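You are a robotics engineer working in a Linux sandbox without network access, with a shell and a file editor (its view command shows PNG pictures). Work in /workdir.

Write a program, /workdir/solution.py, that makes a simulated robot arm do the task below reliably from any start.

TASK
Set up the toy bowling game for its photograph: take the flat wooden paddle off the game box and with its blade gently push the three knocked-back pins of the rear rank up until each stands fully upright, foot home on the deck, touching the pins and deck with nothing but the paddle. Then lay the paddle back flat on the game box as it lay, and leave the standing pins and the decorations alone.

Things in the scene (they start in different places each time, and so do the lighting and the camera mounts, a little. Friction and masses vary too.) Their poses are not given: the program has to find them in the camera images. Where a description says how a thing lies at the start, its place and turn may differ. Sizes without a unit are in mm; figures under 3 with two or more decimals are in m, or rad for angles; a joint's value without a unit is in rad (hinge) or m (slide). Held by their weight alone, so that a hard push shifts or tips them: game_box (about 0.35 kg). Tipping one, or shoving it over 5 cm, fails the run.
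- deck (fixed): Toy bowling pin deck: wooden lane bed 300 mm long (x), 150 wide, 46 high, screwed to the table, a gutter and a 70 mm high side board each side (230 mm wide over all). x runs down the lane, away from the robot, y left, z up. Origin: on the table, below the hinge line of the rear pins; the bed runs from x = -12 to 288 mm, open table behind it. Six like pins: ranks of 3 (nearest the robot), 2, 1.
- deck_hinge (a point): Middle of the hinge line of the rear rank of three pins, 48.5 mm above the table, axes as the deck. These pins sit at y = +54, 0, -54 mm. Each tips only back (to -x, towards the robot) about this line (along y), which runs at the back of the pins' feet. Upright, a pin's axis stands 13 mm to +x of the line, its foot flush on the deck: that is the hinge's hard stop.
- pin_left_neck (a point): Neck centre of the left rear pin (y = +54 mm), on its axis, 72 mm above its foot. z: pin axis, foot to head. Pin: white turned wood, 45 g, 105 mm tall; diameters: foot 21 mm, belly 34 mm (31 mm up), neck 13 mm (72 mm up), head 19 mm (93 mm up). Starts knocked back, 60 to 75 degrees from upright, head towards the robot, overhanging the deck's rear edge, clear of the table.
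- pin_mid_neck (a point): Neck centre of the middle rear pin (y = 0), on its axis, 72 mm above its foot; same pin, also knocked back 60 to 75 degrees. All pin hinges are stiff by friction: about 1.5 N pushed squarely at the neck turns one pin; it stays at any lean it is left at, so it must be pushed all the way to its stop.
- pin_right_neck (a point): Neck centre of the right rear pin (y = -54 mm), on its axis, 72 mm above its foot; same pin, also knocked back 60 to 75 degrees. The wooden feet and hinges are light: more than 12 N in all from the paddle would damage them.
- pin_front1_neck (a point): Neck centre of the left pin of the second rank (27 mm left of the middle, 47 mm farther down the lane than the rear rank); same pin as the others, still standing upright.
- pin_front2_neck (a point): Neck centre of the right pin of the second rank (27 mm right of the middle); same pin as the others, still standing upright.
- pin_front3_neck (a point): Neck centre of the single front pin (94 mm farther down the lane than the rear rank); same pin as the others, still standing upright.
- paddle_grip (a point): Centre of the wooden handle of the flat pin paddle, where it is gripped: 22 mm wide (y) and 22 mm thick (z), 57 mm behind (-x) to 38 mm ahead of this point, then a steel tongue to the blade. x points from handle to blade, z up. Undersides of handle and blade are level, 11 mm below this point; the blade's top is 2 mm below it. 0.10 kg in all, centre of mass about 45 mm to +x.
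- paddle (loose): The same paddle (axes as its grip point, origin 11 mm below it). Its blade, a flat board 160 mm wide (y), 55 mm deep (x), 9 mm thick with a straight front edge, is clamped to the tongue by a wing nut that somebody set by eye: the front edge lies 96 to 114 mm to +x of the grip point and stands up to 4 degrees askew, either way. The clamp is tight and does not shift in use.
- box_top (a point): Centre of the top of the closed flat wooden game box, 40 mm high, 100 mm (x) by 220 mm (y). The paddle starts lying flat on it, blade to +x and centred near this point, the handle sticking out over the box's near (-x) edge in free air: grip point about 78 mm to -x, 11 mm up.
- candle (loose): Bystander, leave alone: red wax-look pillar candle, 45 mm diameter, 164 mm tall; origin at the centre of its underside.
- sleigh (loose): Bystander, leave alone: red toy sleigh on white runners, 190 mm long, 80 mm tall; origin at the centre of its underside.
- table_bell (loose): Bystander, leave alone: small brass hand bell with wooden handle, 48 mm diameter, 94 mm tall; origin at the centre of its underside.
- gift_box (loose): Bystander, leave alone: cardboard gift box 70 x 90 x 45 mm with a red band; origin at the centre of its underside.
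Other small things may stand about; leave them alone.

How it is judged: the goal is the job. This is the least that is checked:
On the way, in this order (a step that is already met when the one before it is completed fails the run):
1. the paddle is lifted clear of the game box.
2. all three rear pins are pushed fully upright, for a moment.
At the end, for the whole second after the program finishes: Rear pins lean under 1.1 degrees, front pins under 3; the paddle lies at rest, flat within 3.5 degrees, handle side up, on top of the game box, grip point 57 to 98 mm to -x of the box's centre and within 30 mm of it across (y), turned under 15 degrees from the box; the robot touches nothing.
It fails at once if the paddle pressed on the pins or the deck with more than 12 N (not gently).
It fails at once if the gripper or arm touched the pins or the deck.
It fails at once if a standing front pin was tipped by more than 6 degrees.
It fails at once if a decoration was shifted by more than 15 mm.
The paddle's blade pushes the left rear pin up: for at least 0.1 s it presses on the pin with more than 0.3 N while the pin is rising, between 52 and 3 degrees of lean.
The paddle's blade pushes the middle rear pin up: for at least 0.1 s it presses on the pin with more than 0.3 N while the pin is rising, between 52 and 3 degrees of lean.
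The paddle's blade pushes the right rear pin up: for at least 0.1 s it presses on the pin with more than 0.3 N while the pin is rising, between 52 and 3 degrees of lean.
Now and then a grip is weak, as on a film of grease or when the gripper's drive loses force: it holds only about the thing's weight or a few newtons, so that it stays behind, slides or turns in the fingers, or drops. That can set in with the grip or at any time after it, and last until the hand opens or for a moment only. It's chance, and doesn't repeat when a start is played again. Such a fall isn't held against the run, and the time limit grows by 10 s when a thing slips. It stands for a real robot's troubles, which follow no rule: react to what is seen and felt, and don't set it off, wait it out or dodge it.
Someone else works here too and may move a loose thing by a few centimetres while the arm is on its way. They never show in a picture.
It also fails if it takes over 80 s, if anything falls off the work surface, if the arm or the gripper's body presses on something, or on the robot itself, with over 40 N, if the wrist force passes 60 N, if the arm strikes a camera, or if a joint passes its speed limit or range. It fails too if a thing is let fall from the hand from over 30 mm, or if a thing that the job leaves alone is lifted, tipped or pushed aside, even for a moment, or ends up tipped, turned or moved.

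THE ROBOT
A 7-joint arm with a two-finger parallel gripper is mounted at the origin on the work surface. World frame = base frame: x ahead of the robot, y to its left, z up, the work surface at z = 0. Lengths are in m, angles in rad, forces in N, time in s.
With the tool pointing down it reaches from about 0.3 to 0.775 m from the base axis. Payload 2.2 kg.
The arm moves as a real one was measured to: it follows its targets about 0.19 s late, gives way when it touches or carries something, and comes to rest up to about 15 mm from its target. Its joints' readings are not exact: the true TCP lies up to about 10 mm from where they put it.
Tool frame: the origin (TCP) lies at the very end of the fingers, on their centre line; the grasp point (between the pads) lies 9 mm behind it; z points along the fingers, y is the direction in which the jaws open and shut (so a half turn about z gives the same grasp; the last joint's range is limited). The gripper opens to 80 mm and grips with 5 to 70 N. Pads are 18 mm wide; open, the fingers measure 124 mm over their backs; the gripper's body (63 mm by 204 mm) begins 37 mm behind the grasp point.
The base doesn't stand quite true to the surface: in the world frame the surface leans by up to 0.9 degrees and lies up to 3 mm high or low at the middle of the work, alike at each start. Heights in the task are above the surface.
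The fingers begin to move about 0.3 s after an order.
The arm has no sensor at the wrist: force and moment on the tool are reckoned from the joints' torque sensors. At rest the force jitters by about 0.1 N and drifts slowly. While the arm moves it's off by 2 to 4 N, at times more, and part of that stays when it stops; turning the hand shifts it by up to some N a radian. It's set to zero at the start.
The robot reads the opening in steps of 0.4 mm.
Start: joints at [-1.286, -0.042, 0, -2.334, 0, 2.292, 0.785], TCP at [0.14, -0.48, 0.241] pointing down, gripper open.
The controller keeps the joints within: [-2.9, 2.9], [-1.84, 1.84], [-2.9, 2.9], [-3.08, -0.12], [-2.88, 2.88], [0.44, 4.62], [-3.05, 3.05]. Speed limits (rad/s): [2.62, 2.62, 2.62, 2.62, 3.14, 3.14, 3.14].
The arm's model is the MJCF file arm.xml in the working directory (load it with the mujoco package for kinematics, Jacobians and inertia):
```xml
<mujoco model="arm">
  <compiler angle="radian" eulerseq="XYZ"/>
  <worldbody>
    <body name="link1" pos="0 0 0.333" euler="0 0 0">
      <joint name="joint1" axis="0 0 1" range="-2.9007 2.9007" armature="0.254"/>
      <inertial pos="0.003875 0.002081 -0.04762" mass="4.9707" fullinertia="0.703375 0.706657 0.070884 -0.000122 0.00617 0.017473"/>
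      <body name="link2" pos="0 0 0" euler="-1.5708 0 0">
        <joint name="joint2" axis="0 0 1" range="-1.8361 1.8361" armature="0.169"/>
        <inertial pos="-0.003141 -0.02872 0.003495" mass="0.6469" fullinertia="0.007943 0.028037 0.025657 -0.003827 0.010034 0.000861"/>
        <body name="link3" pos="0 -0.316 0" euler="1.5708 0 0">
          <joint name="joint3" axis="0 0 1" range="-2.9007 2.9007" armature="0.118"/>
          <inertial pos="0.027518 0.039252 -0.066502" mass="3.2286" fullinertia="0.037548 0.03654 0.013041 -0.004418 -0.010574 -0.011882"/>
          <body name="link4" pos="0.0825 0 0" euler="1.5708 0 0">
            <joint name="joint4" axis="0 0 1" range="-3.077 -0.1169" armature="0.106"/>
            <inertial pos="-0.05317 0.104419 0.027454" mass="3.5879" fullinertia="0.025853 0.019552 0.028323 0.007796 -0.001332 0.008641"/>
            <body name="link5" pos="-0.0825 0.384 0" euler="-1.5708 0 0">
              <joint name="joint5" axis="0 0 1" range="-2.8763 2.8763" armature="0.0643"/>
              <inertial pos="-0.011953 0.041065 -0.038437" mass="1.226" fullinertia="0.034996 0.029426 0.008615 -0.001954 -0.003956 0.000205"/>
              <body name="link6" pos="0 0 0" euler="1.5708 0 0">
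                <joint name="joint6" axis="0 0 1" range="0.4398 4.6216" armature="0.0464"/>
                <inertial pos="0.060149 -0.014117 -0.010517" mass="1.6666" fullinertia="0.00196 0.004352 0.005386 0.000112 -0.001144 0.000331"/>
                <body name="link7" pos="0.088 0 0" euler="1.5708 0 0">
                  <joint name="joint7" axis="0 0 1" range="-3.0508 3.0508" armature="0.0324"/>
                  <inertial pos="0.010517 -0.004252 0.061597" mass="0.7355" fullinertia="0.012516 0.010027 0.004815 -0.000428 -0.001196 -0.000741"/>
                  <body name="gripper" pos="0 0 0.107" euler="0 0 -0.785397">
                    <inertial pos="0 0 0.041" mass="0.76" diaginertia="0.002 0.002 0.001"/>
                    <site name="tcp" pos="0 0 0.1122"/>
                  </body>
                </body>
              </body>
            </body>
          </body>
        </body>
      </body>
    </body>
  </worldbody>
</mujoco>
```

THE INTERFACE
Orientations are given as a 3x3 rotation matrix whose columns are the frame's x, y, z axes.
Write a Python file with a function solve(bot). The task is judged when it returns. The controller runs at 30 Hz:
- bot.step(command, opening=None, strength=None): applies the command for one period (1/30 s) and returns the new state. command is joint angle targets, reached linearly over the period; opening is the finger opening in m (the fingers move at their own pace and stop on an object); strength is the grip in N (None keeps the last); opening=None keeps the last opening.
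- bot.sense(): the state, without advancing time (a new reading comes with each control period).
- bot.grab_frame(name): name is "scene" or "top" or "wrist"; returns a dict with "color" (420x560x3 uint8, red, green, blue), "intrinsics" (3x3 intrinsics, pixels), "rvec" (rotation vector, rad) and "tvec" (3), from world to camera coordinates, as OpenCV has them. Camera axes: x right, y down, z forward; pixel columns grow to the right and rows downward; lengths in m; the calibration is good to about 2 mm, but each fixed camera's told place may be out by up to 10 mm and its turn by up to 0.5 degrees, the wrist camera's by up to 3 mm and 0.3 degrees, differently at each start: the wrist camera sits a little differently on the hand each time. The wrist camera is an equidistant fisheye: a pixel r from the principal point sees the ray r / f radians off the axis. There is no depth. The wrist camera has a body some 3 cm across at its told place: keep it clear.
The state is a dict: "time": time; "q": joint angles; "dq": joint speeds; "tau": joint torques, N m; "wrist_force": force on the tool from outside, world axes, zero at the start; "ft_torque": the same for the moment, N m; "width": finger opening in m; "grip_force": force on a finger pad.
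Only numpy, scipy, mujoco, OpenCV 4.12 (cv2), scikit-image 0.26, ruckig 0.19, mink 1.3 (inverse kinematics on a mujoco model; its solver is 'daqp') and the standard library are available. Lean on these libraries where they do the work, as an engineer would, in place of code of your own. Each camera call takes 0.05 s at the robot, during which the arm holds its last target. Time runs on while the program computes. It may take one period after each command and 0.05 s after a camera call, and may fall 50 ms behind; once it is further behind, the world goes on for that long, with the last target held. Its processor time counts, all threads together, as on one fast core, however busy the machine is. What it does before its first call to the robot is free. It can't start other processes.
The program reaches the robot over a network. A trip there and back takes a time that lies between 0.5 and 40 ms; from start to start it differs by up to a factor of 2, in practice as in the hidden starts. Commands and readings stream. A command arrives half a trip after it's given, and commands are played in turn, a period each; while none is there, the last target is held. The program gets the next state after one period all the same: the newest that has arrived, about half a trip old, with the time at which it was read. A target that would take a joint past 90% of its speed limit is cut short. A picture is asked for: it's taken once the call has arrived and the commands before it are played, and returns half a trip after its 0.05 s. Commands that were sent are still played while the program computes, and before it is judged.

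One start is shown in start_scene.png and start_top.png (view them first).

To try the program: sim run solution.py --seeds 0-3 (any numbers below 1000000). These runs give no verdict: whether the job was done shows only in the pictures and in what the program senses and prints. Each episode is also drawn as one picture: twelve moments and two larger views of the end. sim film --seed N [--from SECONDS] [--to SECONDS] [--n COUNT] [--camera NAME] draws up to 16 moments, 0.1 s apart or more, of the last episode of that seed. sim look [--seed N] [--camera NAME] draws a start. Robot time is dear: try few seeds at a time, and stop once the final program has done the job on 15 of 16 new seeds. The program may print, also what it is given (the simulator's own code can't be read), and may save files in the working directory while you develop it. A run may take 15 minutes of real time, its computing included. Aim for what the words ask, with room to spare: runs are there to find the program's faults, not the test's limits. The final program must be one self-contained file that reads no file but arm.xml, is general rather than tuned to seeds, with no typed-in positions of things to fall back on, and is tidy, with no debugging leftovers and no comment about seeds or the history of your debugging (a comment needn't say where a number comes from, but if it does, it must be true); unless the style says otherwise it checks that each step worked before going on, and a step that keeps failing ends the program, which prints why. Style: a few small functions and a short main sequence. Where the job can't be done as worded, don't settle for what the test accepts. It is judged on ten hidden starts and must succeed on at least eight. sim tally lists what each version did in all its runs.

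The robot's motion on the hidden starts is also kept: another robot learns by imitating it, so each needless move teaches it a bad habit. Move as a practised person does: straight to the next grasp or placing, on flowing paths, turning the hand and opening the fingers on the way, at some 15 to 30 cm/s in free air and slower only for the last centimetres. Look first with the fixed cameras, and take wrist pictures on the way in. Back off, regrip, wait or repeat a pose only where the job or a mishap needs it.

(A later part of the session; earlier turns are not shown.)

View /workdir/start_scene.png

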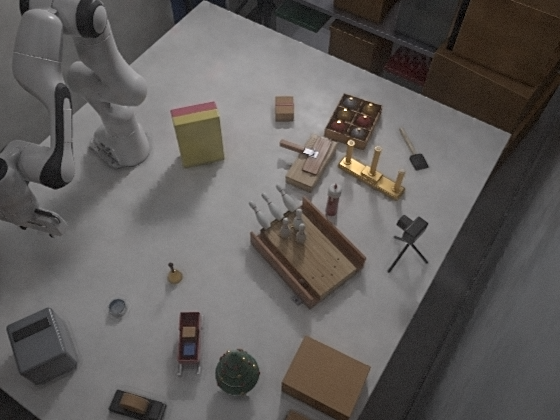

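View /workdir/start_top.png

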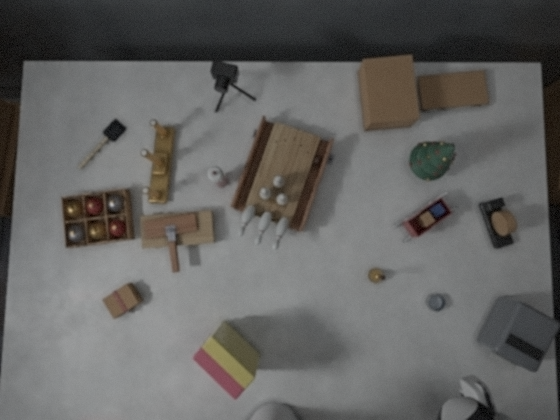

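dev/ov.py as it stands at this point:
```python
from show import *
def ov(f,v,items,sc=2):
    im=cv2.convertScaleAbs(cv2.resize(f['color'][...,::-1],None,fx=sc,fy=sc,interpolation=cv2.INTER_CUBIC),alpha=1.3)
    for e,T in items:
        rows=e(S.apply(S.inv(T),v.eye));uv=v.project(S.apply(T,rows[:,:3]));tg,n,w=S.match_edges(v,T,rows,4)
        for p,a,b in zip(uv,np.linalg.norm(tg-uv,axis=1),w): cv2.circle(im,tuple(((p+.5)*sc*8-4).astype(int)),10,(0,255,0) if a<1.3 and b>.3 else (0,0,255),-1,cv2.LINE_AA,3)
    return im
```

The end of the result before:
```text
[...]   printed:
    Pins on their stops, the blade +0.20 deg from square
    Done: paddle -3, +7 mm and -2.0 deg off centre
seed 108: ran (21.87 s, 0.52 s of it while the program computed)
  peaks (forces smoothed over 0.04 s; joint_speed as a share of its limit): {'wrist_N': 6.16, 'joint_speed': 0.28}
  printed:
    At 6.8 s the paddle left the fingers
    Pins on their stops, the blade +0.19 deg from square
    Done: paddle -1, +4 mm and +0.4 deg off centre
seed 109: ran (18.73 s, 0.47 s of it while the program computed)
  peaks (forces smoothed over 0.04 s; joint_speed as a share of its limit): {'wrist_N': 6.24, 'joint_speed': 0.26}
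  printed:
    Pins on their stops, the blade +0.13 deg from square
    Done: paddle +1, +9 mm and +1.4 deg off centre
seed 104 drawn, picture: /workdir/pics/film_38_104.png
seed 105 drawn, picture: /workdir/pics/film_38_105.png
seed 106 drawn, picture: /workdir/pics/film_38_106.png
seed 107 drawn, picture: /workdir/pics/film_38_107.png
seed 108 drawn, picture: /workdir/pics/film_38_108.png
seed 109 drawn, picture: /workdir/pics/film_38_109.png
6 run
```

```bash
cd /workdir; sim run solution.py --seeds 110-115; python - <<'E'
import cv2,glob,numpy as np
R=[];S=[]
for s in range(100,116):
    im=cv2.imread(sorted(glob.glob(f'/workdir/pics/film_*_{s}.png'))[-1])
    t=cv2.convertScaleAbs(im[745:1085,660:1100],alpha=1.5);cv2.putText(t,str(s),(5,25),0,.8,(255,0,0),2);R.append(t)
    a,b=im[:225,:300],im[450:675,900:1200];S.append(np.hstack([b,cv2.convertScaleAbs(cv2.absdiff(cv2.GaussianBlur(a,(0,0),.7),cv2.GaussianBlur(b,(0,0),.7)),alpha=5)]))
g=lambda L,n:np.vstack([np.hstack(L[i:i+n]) for i in range(0,len(L),n)])
cv2.imwrite('/workdir/pics/a.png',g(R,4));cv2.imwrite('/workdir/pics/b.png',g([x[:,300:] for x in S],4).repeat(3,0).repeat(3,1)[::2,::2])
E
```

View /workdir/pics/a.png

View /workdir/pics/b.png

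```text
seed 110: ran (18.28 s, 0.25 s of it while the program computed)
  peaks (forces smoothed over 0.04 s; joint_speed as a share of its limit): {'wrist_N': 6.43, 'joint_speed': 0.25}
  printed:
    Pins on their stops, the blade +0.09 deg from square
    Done: paddle -3, -1 mm and -2.1 deg off centre
seed 111: ran (25.39 s, 0.33 s of it while the program computed)
  peaks (forces smoothed over 0.04 s; joint_speed as a share of its limit): {'wrist_N': 6.63, 'joint_speed': 0.29}
  printed:
    At 7.5 s the paddle moved in the fingers
    Pins on their stops, the blade +0.17 deg from square
    Done: paddle -2, -7 mm and +1.7 deg off centre
seed 112: ran (18.17 s, 0.19 s of it while the program computed)
  peaks (forces smoothed over 0.04 s; joint_speed as a share of its limit): {'wrist_N': 6.05, 'joint_speed': 0.25}
  printed:
    Pins on their stops, the blade +0.21 deg from square
    Done: paddle -2, +4 mm and +3.8 deg off centre
seed 113: ran (18.2 s, 0.2 s of it while the program computed)
  peaks (forces smoothed over 0.04 s; joint_speed as a share of its limit): {'wrist_N': 6.81, 'joint_speed': 0.28}
  printed:
    Pins on their stops, the blade +0.07 deg from square
    Done: paddle -4, +5 mm and +1.2 deg off centre
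seed 114: ran (19.02 s, 0.24 s of it while the program computed)
  peaks (forces smoothed over 0.04 s; joint_speed as a share of its limit): {'wrist_N': 7.22, 'joint_speed': 0.26}
  printed:
    Pins on their stops, the blade +0.06 deg from square
    Done: paddle +3, -10 mm and -4.2 deg off centre
seed 115: ran (18.21 s, 0.28 s of it while the program computed)
  peaks (forces smoothed over 0.04 s; joint_speed as a share of its limit): {'wrist_N': 6.55, 'joint_speed': 0.25}
  printed:
    Pins on their stops, the blade +0.21 deg from square
    Done: paddle -2, -2 mm and -2.9 deg off centre
seed 110 drawn, picture: /workdir/pics/film_44_110.png
seed 111 drawn, picture: /workdir/pics/film_44_111.png
seed 112 drawn, picture: /workdir/pics/film_44_112.png
seed 113 drawn, picture: /workdir/pics/film_44_113.png
seed 114 drawn, picture: /workdir/pics/film_44_114.png
seed 115 drawn, picture: /workdir/pics/film_44_115.png
6 run
```

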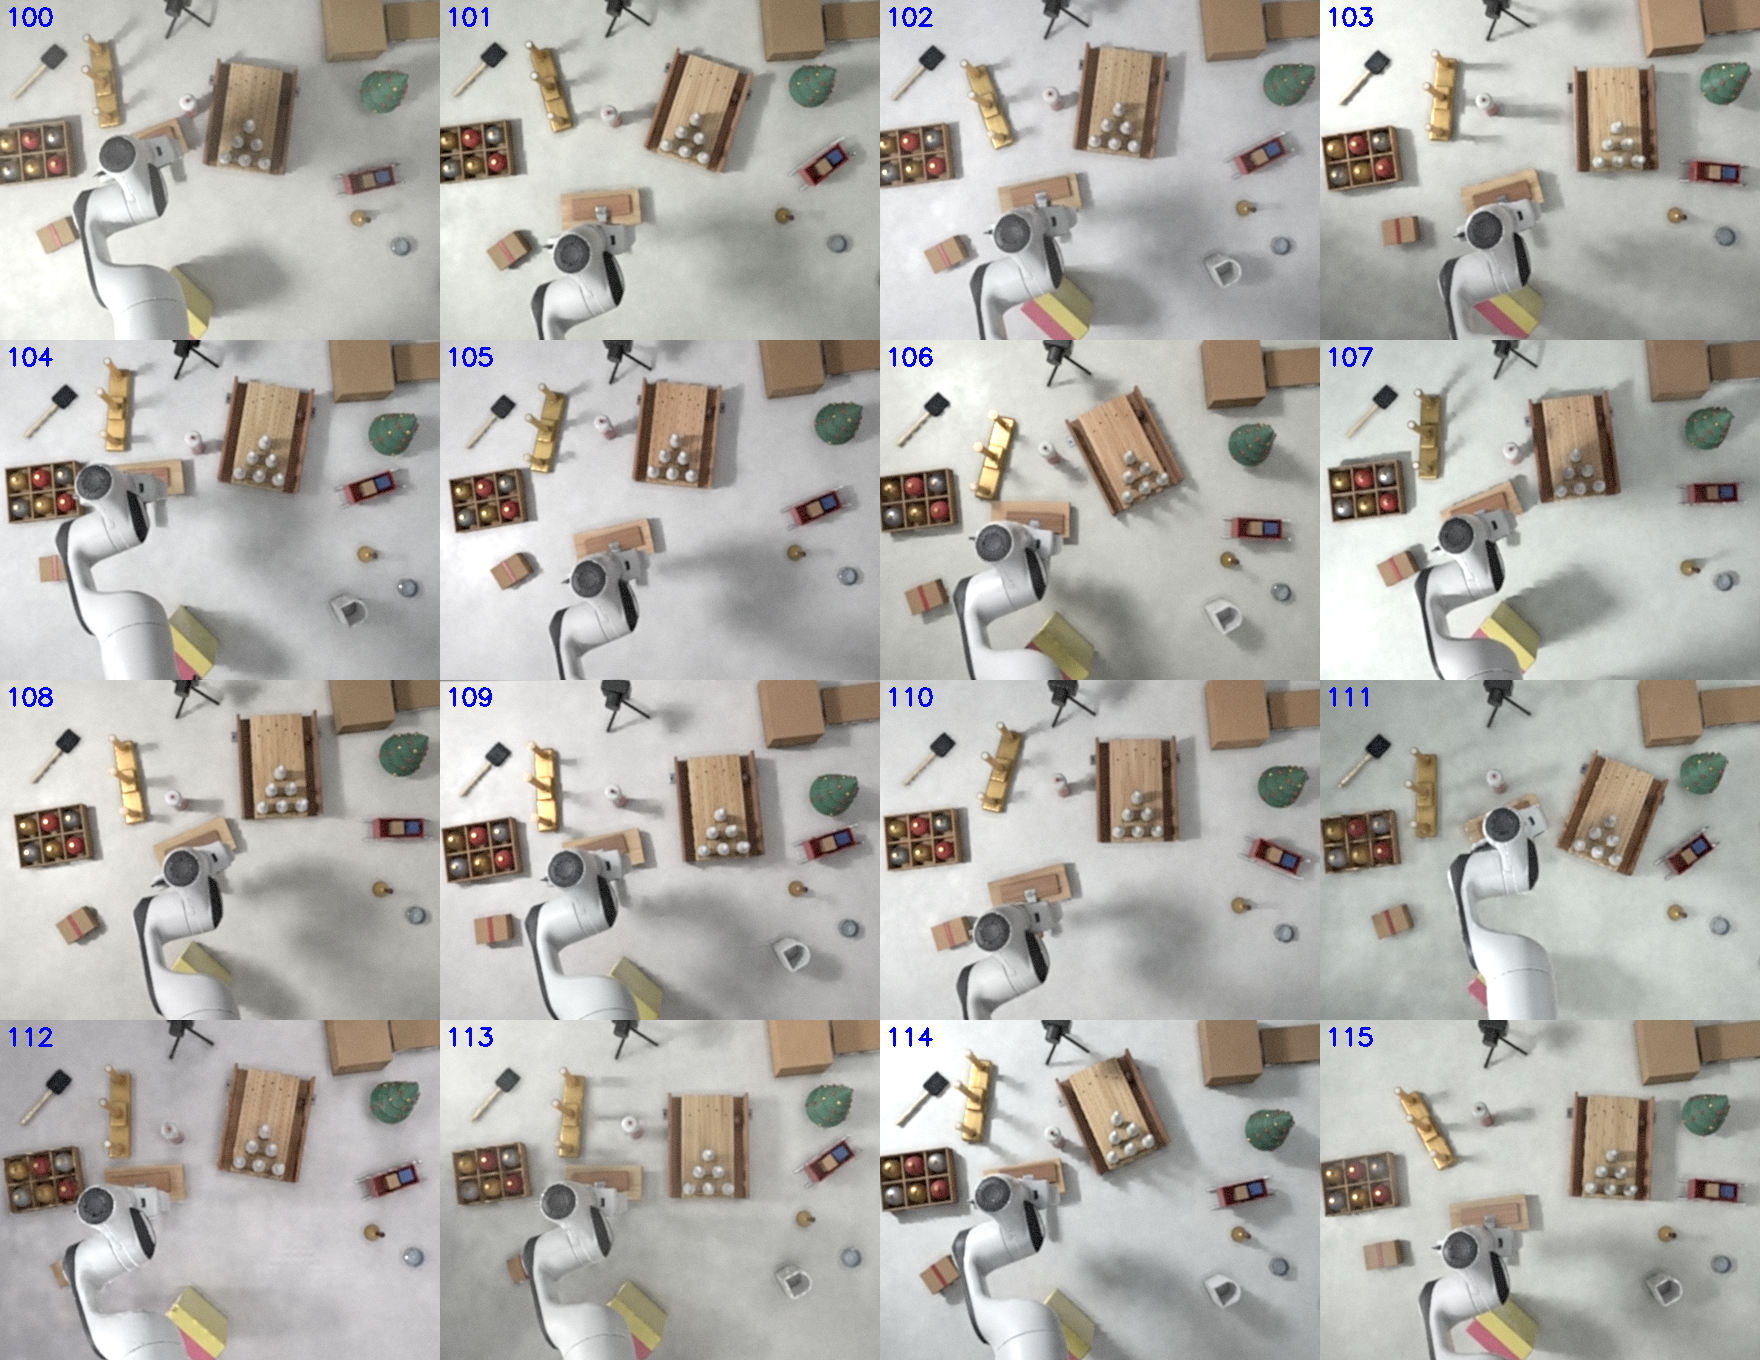

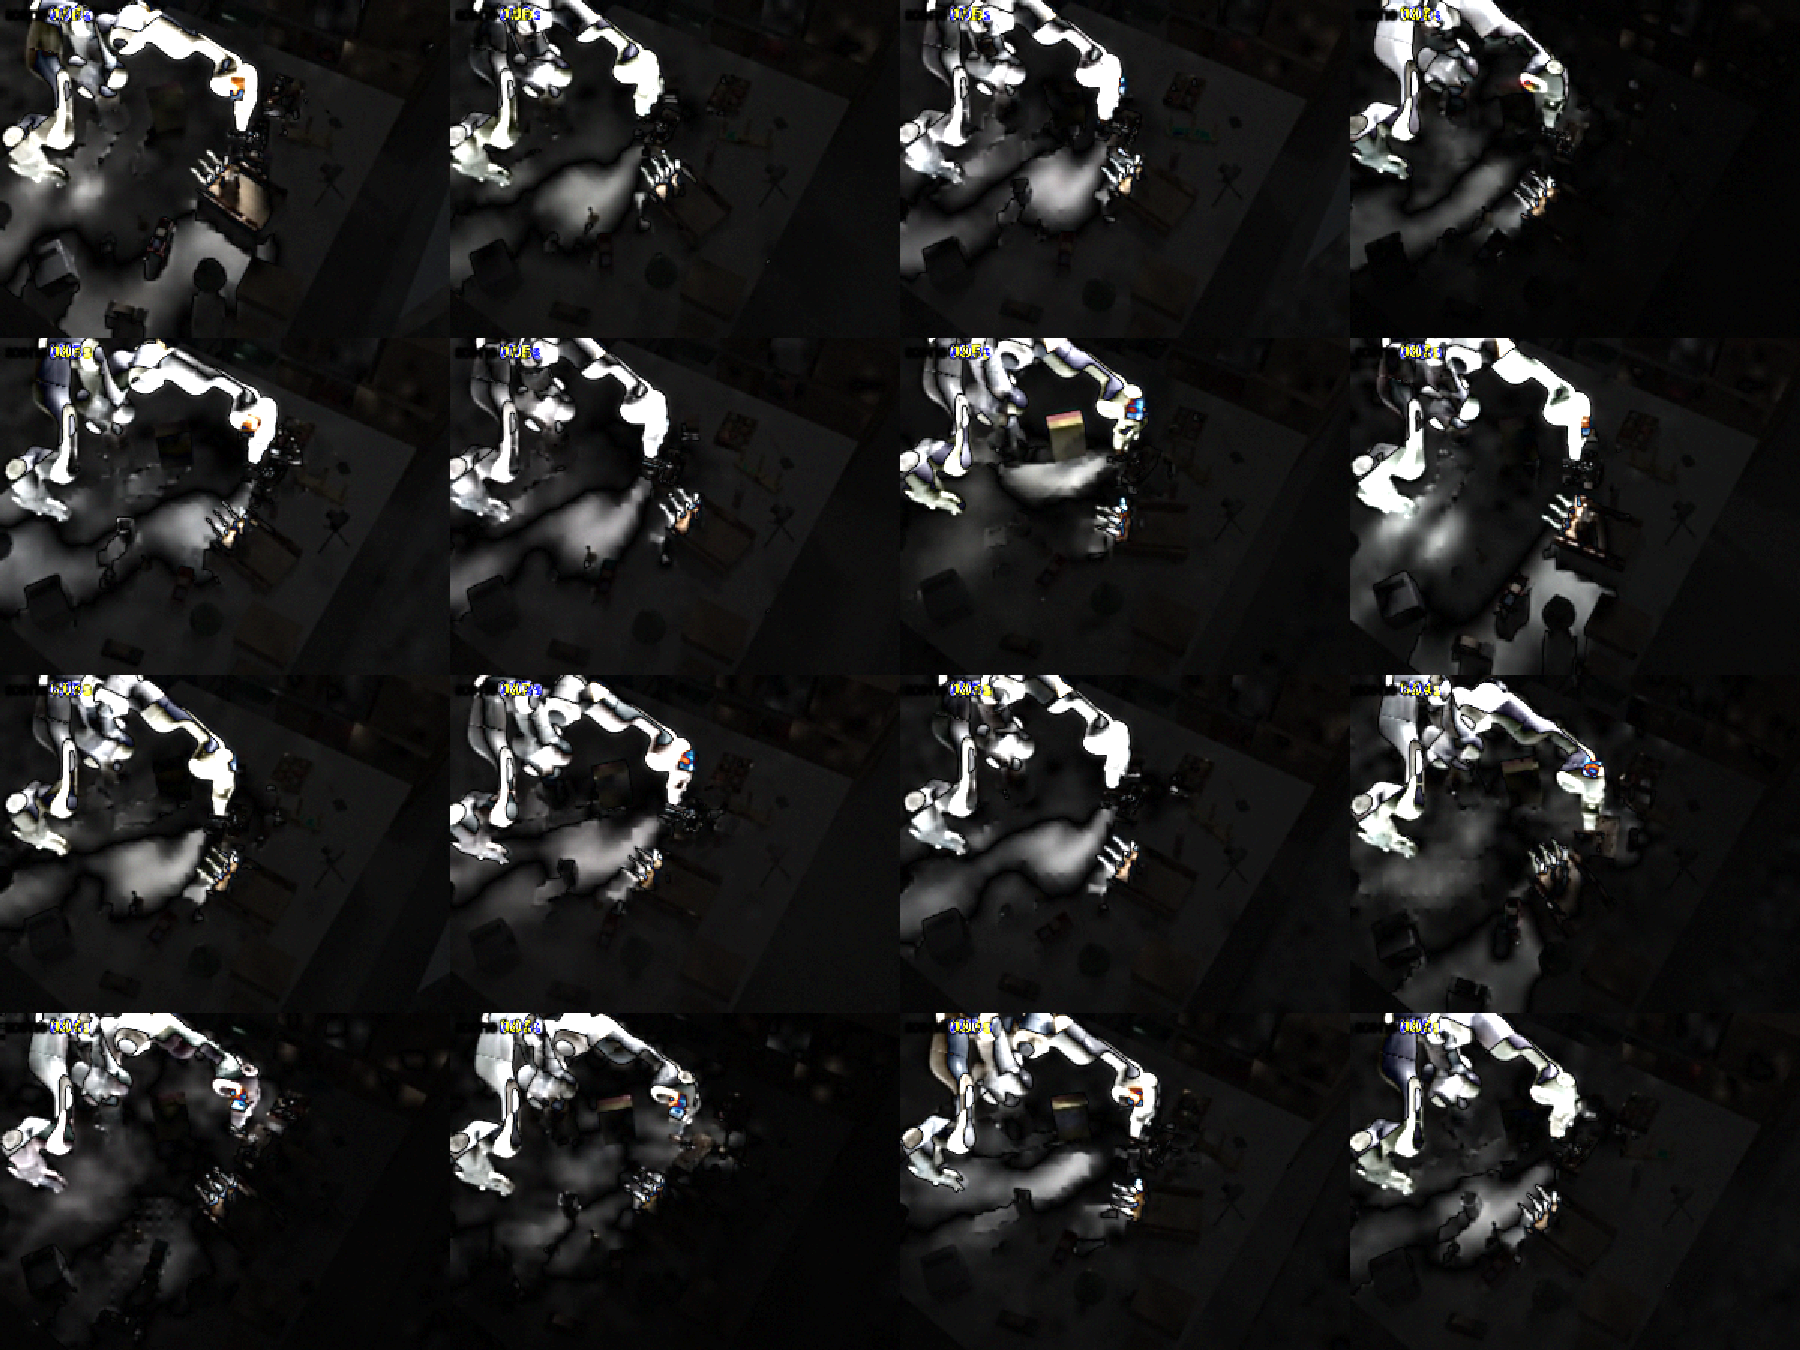

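```bash
cd /workdir; sim film --seed 111 --from 6.3 --to 11 --n 12 --camera wrist | tee /tmp/f; cp $(grep -o '/workdir/pics/.*png' /tmp/f) pics/c.png; sim tally
```

View /workdir/pics/c.png

```text
picture: /workdir/pics/part_0_111.png
version 1, dev/cap.py: 8 runs, on seeds 0-7; peak wrist force 0 N, highest fall 0 mm, largest shift of a thing to be left alone 0 mm
version 2, dev/ex1.py: 2 runs, on seeds 0-1; peak wrist force 1 N, highest fall 0 mm, largest shift of a thing to be left alone 0 mm
version 3, dev/rec.py: 1 runs, on seeds 0; peak wrist force 9 N, highest fall 0 mm, largest shift of a thing to be left alone 0 mm
version 4, dev/rec.py: 4 runs, on seeds 1-4; peak wrist force 6 N, highest fall 0 mm, largest shift of a thing to be left alone 0 mm
version 5, dev/fD.py: 2 runs, on seeds 7; peak wrist force 6 N, highest fall 0 mm, largest shift of a thing to be left alone 0 mm
version 6, dev/fA.py: 1 runs, on seeds 5; peak wrist force 11 N, highest fall 155 mm, largest shift of a thing to be left alone 2 mm
version 7, dev/fB.py: 1 runs, on seeds 6; peak wrist force 6 N, highest fall 73 mm, largest shift of a thing to be left alone 8 mm
version 8, dev/fE.py: 1 runs, on seeds 9; peak wrist force 12 N, highest fall 143 mm, largest shift of a thing to be left alone 0 mm
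version 9, dev/fC.py: 1 runs, on seeds 8; peak wrist force 6 N, highest fall 39 mm, largest shift of a thing to be left alone 0 mm
version 10, dev/rec.py: 7 runs, on seeds 12-13,15-16,26,34; peak wrist force 7 N, highest fall 0 mm, largest shift of a thing to be left alone 0 mm
version 11, solution.py as it stands: 16 runs, on seeds 100-115; peak wrist force 7 N, highest fall 0 mm, largest shift of a thing to be left alone 0 mm
```

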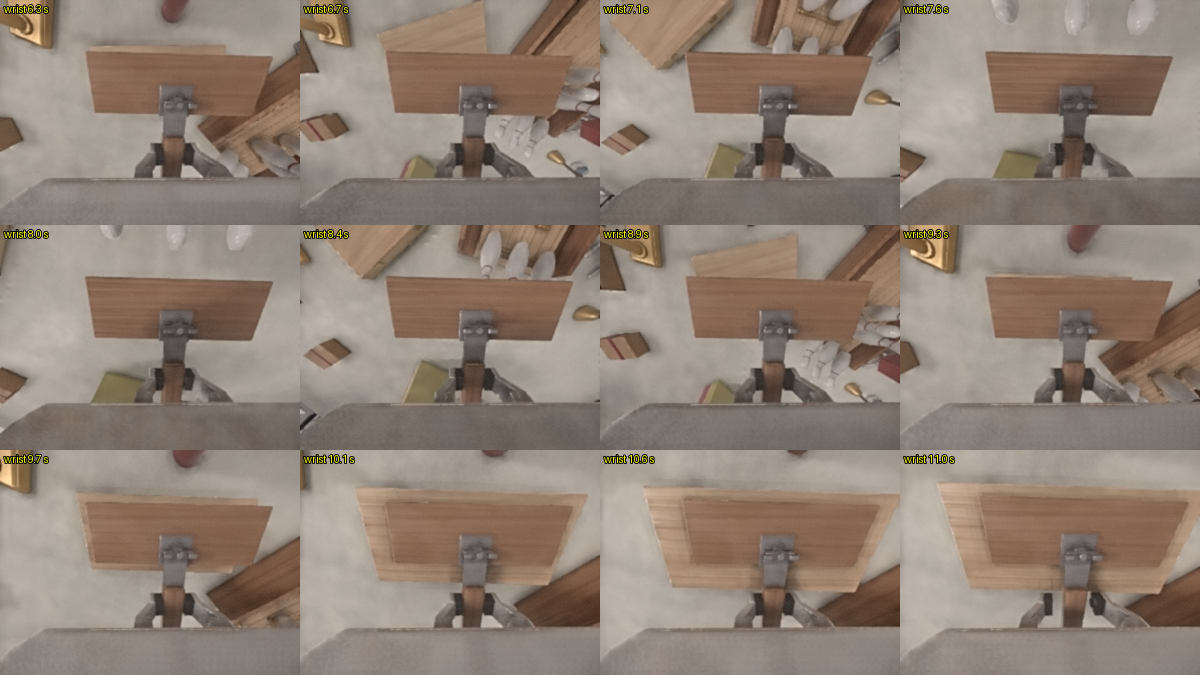

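```bash
cd /workdir; sim film --seed 111 --from 5 --to 16 --n 12 --camera wrist > /tmp/f; cp $(grep -o '/workdir/pics/.*png' /tmp/f) pics/c.png; sim film --seed 6 --from 12.4 --to 17 --n 12 --camera scene > /tmp/f;  cp $(grep -o '/workdir/pics/.*png' /tmp/f) pics/b.png; python - <<'E'
import pickle,cv2,numpy as np,glob
R=[]
for fn,film in(('r2172851','film_17_6'),('r2172784','film_16_5')):
    im=cv2.imread(f'/workdir/pics/{film}.png');f=lambda x:cv2.resize(x[20:200,60:260],None,fx=3,fy=3,interpolation=cv2.INTER_CUBIC)
    a,b=f(im[:225,:300]),f(im[450:675,600:900]);R.append(np.hstack([a,b,cv2.convertScaleAbs(cv2.absdiff(a,b),alpha=5)]))
cv2.imwrite('/workdir/pics/a.png',np.vstack(R))
E
```

View /workdir/pics/c.png

View /workdir/pics/a.png

View /workdir/pics/b.png

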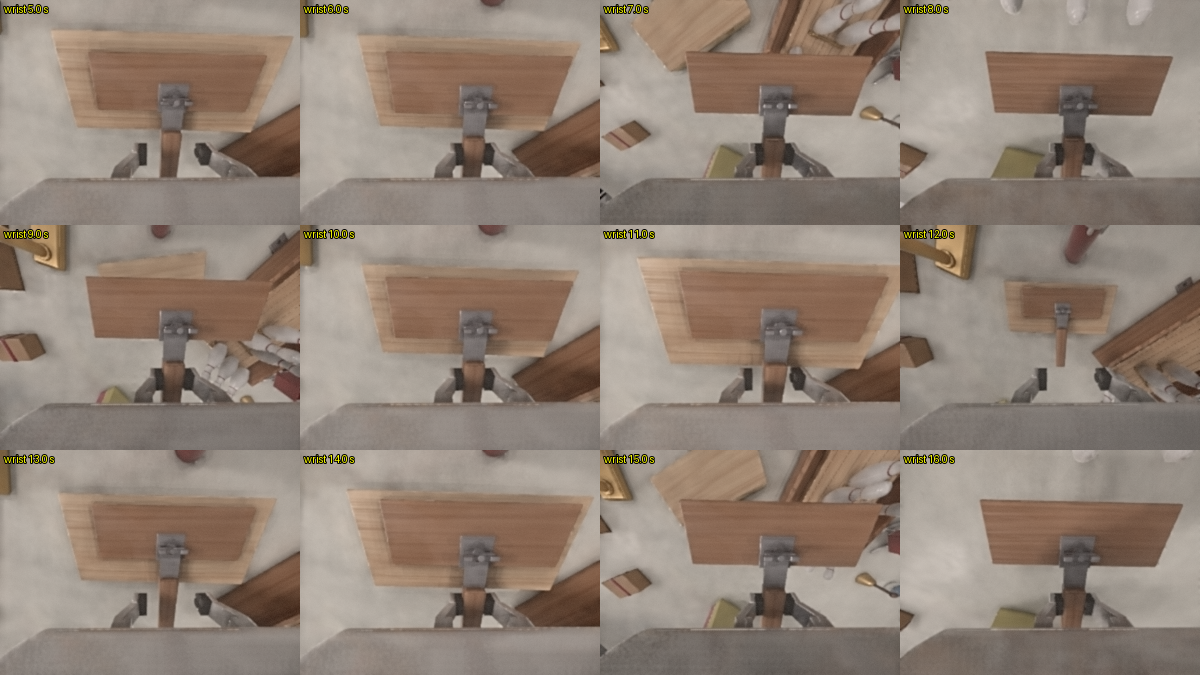

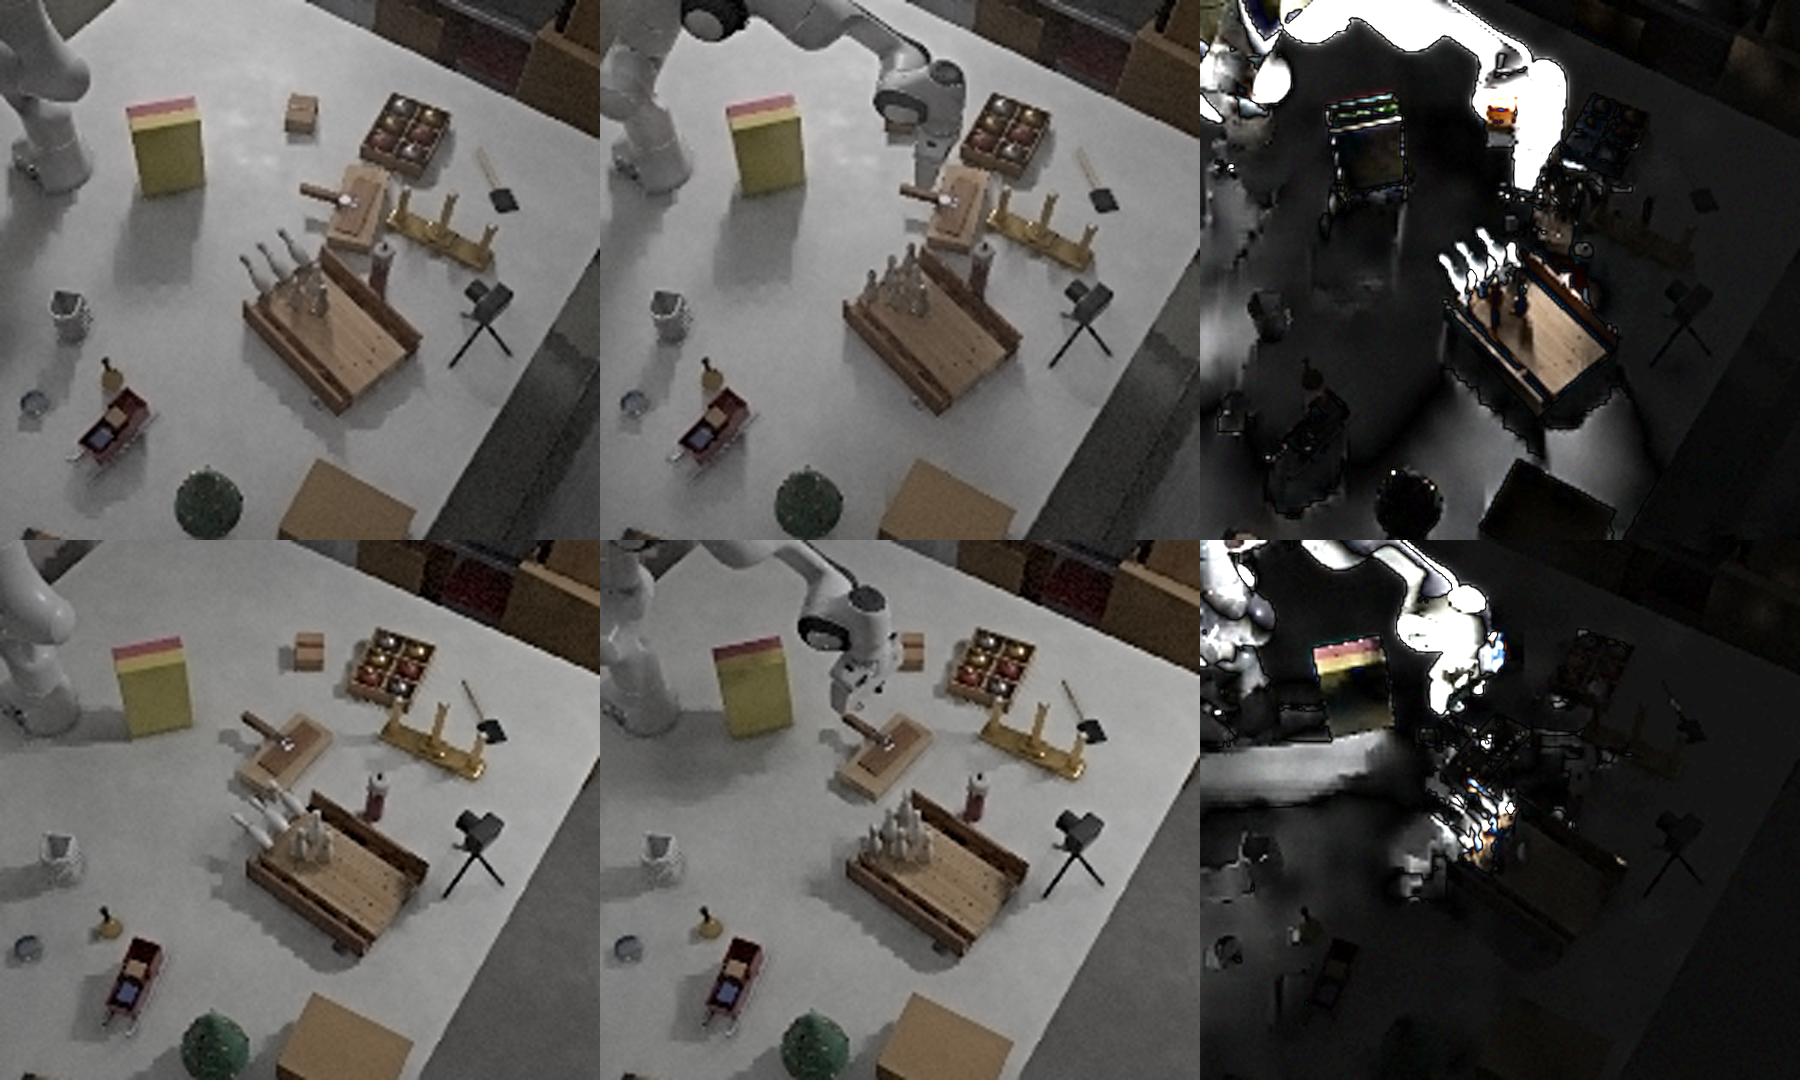

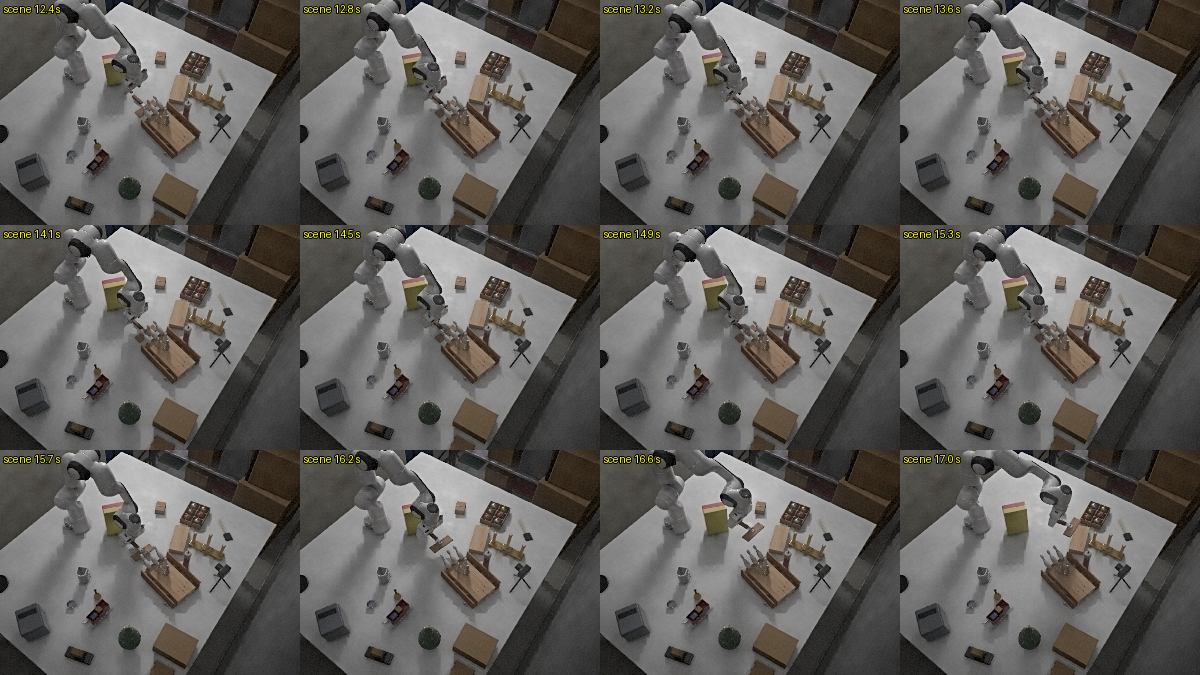

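```bash
cd /workdir; cat > dev/clear3.py <<'E'
from ov import *
def grid(a,b,n): return np.stack(np.meshgrid(*[np.linspace(x,y,k) for x,y,k in zip(a,b,n)]),-1).reshape(-1,3)
lo,hi=np.array([-.078,0,0]),np.array([.078,.055,.225]);body=grid([-.032,-.102,.046],[.032,.102,.11],[2,15,3])
def clear(q,cer):
    d=lambda P:np.linalg.norm(np.maximum(0,np.maximum(lo-S.apply(cer,P),S.apply(cer,P)-hi)),axis=1).min()
    H=fk(q);b=M.body('link5').id;hub=D.xpos[b]+np.linspace(-.02,.08,8)[:,None]*D.xmat[b].reshape(3,3)[:,1]
    return d(S.apply(H,body)),d(hub)-.055,S.coords(H)
if __name__=='__main__':
  for fn,a,b in(('r2172851',12.3,17.2),('r2172784',10,14),('r2175592',18.5,21.5)):
    log,pics,deck,job=pickle.load(open(f'data/{fn}.pkl','rb'));cer=S.inv(job['top_to_wrist']@S.pose(.255,.11,0.005,np.arctan2(.11,.1)));print(fn)
    for l in log[::6]:
        s=l[2]
        if a<s['time']<b: c=clear(s['q'],cer);print('%.1f body %.0f hub %.0f'%(s['time'],c[0]*1e3,c[1]*1e3),np.round(c[2],2),np.round(s['wrist_force'],1))
E
python dev/clear3.py
```

```text
r2172851
12.4 body 114 hub 55 [ 0.45  0.06  0.11 -0.19  0.    0.  ] [-5.4 -0.5  2.1]
12.6 body 110 hub 20 [ 0.44  0.06  0.07 -0.19  0.    0.  ] [-4.9 -1.5  0.3]
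13.3 body 113 hub -4 [ 0.45  0.06  0.04 -0.18  0.    0.  ] [-5.3 -1.5  0.2]
13.9 body 113 hub 32 [ 0.44  0.07  0.05 -0.2   0.17 -0.  ] [-5.4 -1.7 -0.7]
14.1 body 110 hub 32 [ 0.43  0.07  0.04 -0.2   0.19 -0.01] [-4.9 -0.7  1.7]
14.3 body 108 hub 24 [ 0.43  0.07  0.03 -0.21  0.2  -0.01] [-4.6  0.6  1.6]
14.5 body 109 hub 19 [ 0.43  0.07  0.01 -0.21  0.19 -0.  ] [-6.4 -1.1  1. ]
14.7 body 111 hub 19 [ 0.43  0.07  0.01 -0.21  0.19 -0.  ] [-6.2 -1.1  2.5]
14.9 body 112 hub 20 [ 0.43  0.07  0.01 -0.21  0.18  0.  ] [-6.  -0.5  1.9]
15.1 body 112 hub 20 [ 0.43  0.07  0.01 -0.21  0.19  0.  ] [-5.5 -0.8  1.4]
15.3 body 109 hub 18 [ 0.43  0.07  0.01 -0.21  0.19  0.  ] [-3.9 -1.7 -0.4]
15.5 body 90 hub 6 [ 0.41  0.07  0.03 -0.21  0.19 -0.  ] [-4.6 -0.9 -0.4]
15.8 body 64 hub 2 [ 0.39  0.08  0.05 -0.21  0.19  0.  ] [-4.4 -1.1 -1.2]
16.0 body 53 hub 13 [ 0.38  0.08  0.06 -0.21  0.19  0.  ] [-4.7 -1.9 -3. ]
16.2 body 52 hub 56 [ 0.38  0.09  0.11 -0.2   0.19  0.01] [-6.6 -2.1 -2.9]
16.4 body 60 hub 110 [ 0.39  0.11  0.16 -0.14  0.19  0.01] [-5.8 -2.  -1.5]
16.6 body 84 hub 149 [ 0.42  0.14  0.19 -0.06  0.19  0.  ] [-6.3 -3.2  0.1]
16.8 body 125 hub 176 [ 0.46  0.18  0.21  0.05  0.2  -0.01] [-7.8 -3.4  1. ]
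17.0 body 168 hub 192 [ 0.5   0.21  0.2   0.16  0.2  -0.02] [-6.4 -3.   0.5]
r2172784
10.1 body 108 hub 107 [ 0.41  0.03  0.15 -0.37  0.13 -0.01] [ 0.1 -1.6  1.7]
10.3 body 103 hub 72 [ 0.4   0.03  0.11 -0.43  0.15 -0.01] [-0.3 -2.4  2.7]
10.5 body 100 hub 40 [ 0.39  0.03  0.08 -0.45  0.16 -0.01] [ 1.2 -2.4  2.1]
11.2 body 102 hub 19 [ 0.39  0.03  0.04 -0.46  0.16 -0.  ] [-0.5 -2.5  0.7]
11.4 body 101 hub 13 [ 0.39  0.03  0.04 -0.46  0.16  0.  ] [ 0.2 -2.2  1.2]
11.6 body 96 hub 2 [ 0.39  0.03  0.02 -0.47  0.16 -0.  ] [-0.  -2.   1.1]
11.8 body 94 hub -2 [ 0.39  0.03  0.01 -0.47  0.16 -0.  ] [-5.6 -4.5  6.9]
12.0 body 95 hub -1 [ 0.39  0.03  0.01 -0.47  0.16 -0.  ] [-1.7 -2.7  1.6]
12.2 body 95 hub -1 [ 0.39  0.03  0.01 -0.47  0.16 -0.  ] [-1.2 -2.9 -0. ]
12.4 body 96 hub -1 [ 0.39  0.03  0.01 -0.46  0.16  0.  ] [-0.8 -3.3 -1.9]
12.6 body 93 hub 7 [ 0.39  0.04  0.04 -0.46  0.16  0.  ] [-0.5 -3.2 -2.6]
12.8 body 87 hub 49 [ 0.39  0.05  0.09 -0.44  0.16  0.01] [-0.1 -3.4 -1.4]
13.0 body 77 hub 93 [ 0.39  0.08  0.14 -0.39  0.17  0.01] [-0.8 -3.7 -1.6]
13.2 body 72 hub 123 [ 0.4   0.12  0.17 -0.3   0.18  0.02] [-1.4 -4.5  0.6]
13.4 body 80 hub 127 [ 0.42  0.17  0.17 -0.2   0.19  0.02] [-0.4 -4.5  1.8]
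13.6 body 92 hub 104 [ 0.44  0.2   0.14 -0.13  0.2   0.01] [ 0.4 -3.2  0.6]
13.8 body 95 hub 77 [ 0.44  0.21  0.1  -0.11  0.21  0.01] [-0.2 -2.5 -0.4]
r2175592
18.9 body 114 hub 50 [ 0.44  0.19  0.04 -0.06  0.18  0.  ] [-1.5  4.   0.5]
19.1 body 110 hub 48 [ 0.44  0.19  0.04 -0.07  0.2  -0.  ] [-0.3  3.1  0.3]
19.3 body 109 hub 43 [ 0.44  0.19  0.02 -0.06  0.21 -0.  ] [-0.7  3.5 -0.2]
19.5 body 109 hub 41 [ 0.44  0.19  0.01 -0.06  0.21 -0.  ] [-6.2 -2.4 26.1]
19.7 body 109 hub 42 [ 0.44  0.19  0.01 -0.06  0.21 -0.  ] [-1.9  2.4 -0. ]
19.9 body 110 hub 42 [ 0.44  0.19  0.01 -0.06  0.21 -0.  ] [-1.8  0.8  1.4]
20.2 body 110 hub 42 [ 0.44  0.19  0.01 -0.06  0.21  0.  ] [-2.2  1.8  0.3]
20.4 body 108 hub 45 [ 0.44  0.19  0.02 -0.06  0.22  0.  ] [-2.8  2.5 -5.6]
20.6 body 105 hub 71 [ 0.43  0.2   0.08 -0.04  0.22  0.01] [-1.3  1.9 -3.8]
20.8 body 104 hub 112 [0.43 0.22 0.13 0.02 0.21 0.01] [-1.7  1.4 -2.5]
21.0 body 114 hub 151 [0.43 0.26 0.17 0.1  0.21 0.02] [-1.8  1.6 -2.9]
21.2 body 142 hub 180 [0.43 0.32 0.18 0.22 0.21 0.02] [-2.3  3.9 -0.4]
21.4 body 174 hub 185 [0.44 0.36 0.15 0.32 0.21 0.02] [-3.5  4.4 -1.1]
```

```bash
cd /workdir && sim tally | tail -40; ls -l --time-style=full-iso solution.py; python -m py_compile solution.py && echo compiles; grep -nE "seed|debug|TODO|open\(|imwrite|np\.save|np\.load" solution.py; sed -n '/^def handle_paddle/,$p' solution.py
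```

```text
version 1, dev/cap.py: 8 runs, on seeds 0-7; peak wrist force 0 N, highest fall 0 mm, largest shift of a thing to be left alone 0 mm
version 2, dev/ex1.py: 2 runs, on seeds 0-1; peak wrist force 1 N, highest fall 0 mm, largest shift of a thing to be left alone 0 mm
version 3, dev/rec.py: 1 runs, on seeds 0; peak wrist force 9 N, highest fall 0 mm, largest shift of a thing to be left alone 0 mm
version 4, dev/rec.py: 4 runs, on seeds 1-4; peak wrist force 6 N, highest fall 0 mm, largest shift of a thing to be left alone 0 mm
version 5, dev/fD.py: 2 runs, on seeds 7; peak wrist force 6 N, highest fall 0 mm, largest shift of a thing to be left alone 0 mm
version 6, dev/fA.py: 1 runs, on seeds 5; peak wrist force 11 N, highest fall 155 mm, largest shift of a thing to be left alone 2 mm
version 7, dev/fB.py: 1 runs, on seeds 6; peak wrist force 6 N, highest fall 73 mm, largest shift of a thing to be left alone 8 mm
version 8, dev/fE.py: 1 runs, on seeds 9; peak wrist force 12 N, highest fall 143 mm, largest shift of a thing to be left alone 0 mm
version 9, dev/fC.py: 1 runs, on seeds 8; peak wrist force 6 N, highest fall 39 mm, largest shift of a thing to be left alone 0 mm
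version 10, dev/rec.py: 7 runs, on seeds 12-13,15-16,26,34; peak wrist force 7 N, highest fall 0 mm, largest shift of a thing to be left alone 0 mm
version 11, solution.py as it stands: 16 runs, on seeds 100-115; peak wrist force 7 N, highest fall 0 mm, largest shift of a thing to be left alone 0 mm
-rw-r--r-- 1 agent agent 31019 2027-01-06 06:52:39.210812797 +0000 solution.py
compiles
def handle_paddle(arm, job):
    """One round from grip to release. A paddle picked up off the box is only put back, for a proper grip."""
    try:
        pick_up(arm, job)
        if job.on_box and not job.pins_up:
            bring_to_pins(arm, job)
            push_pins(arm, job)
    except Mishap as mishap:
        note(arm, job, mishap)
    try:
        if holding(arm):
            put_back(arm, job)
    except Mishap as mishap:
        note(arm, job, mishap)
    let_go(arm, job)


def solve(bot):
    arm = Arm(bot)
    try:
        job = survey(arm)
        approach(arm, job)
        for _ in range(ATTEMPTS):
            handle_paddle(arm, job)
            find_paddle(arm, job)
            x, y, _, yaw = coords(inv(job.box @ HOME) @ job.paddle)[:4]
            if job.pins_up and job.on_box and abs(x) < .014 and abs(y) < .026 and abs(yaw) < .2:
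                print(f"Done: paddle {x * 1e3:+.0f}, {y * 1e3:+.0f} mm and {np.degrees(yaw):+.1f} deg off centre")
                return
        raise Failed(f"the job is still not done after {ATTEMPTS} attempts")
    except Failed as reason:
        print("Stopped:", reason)
```

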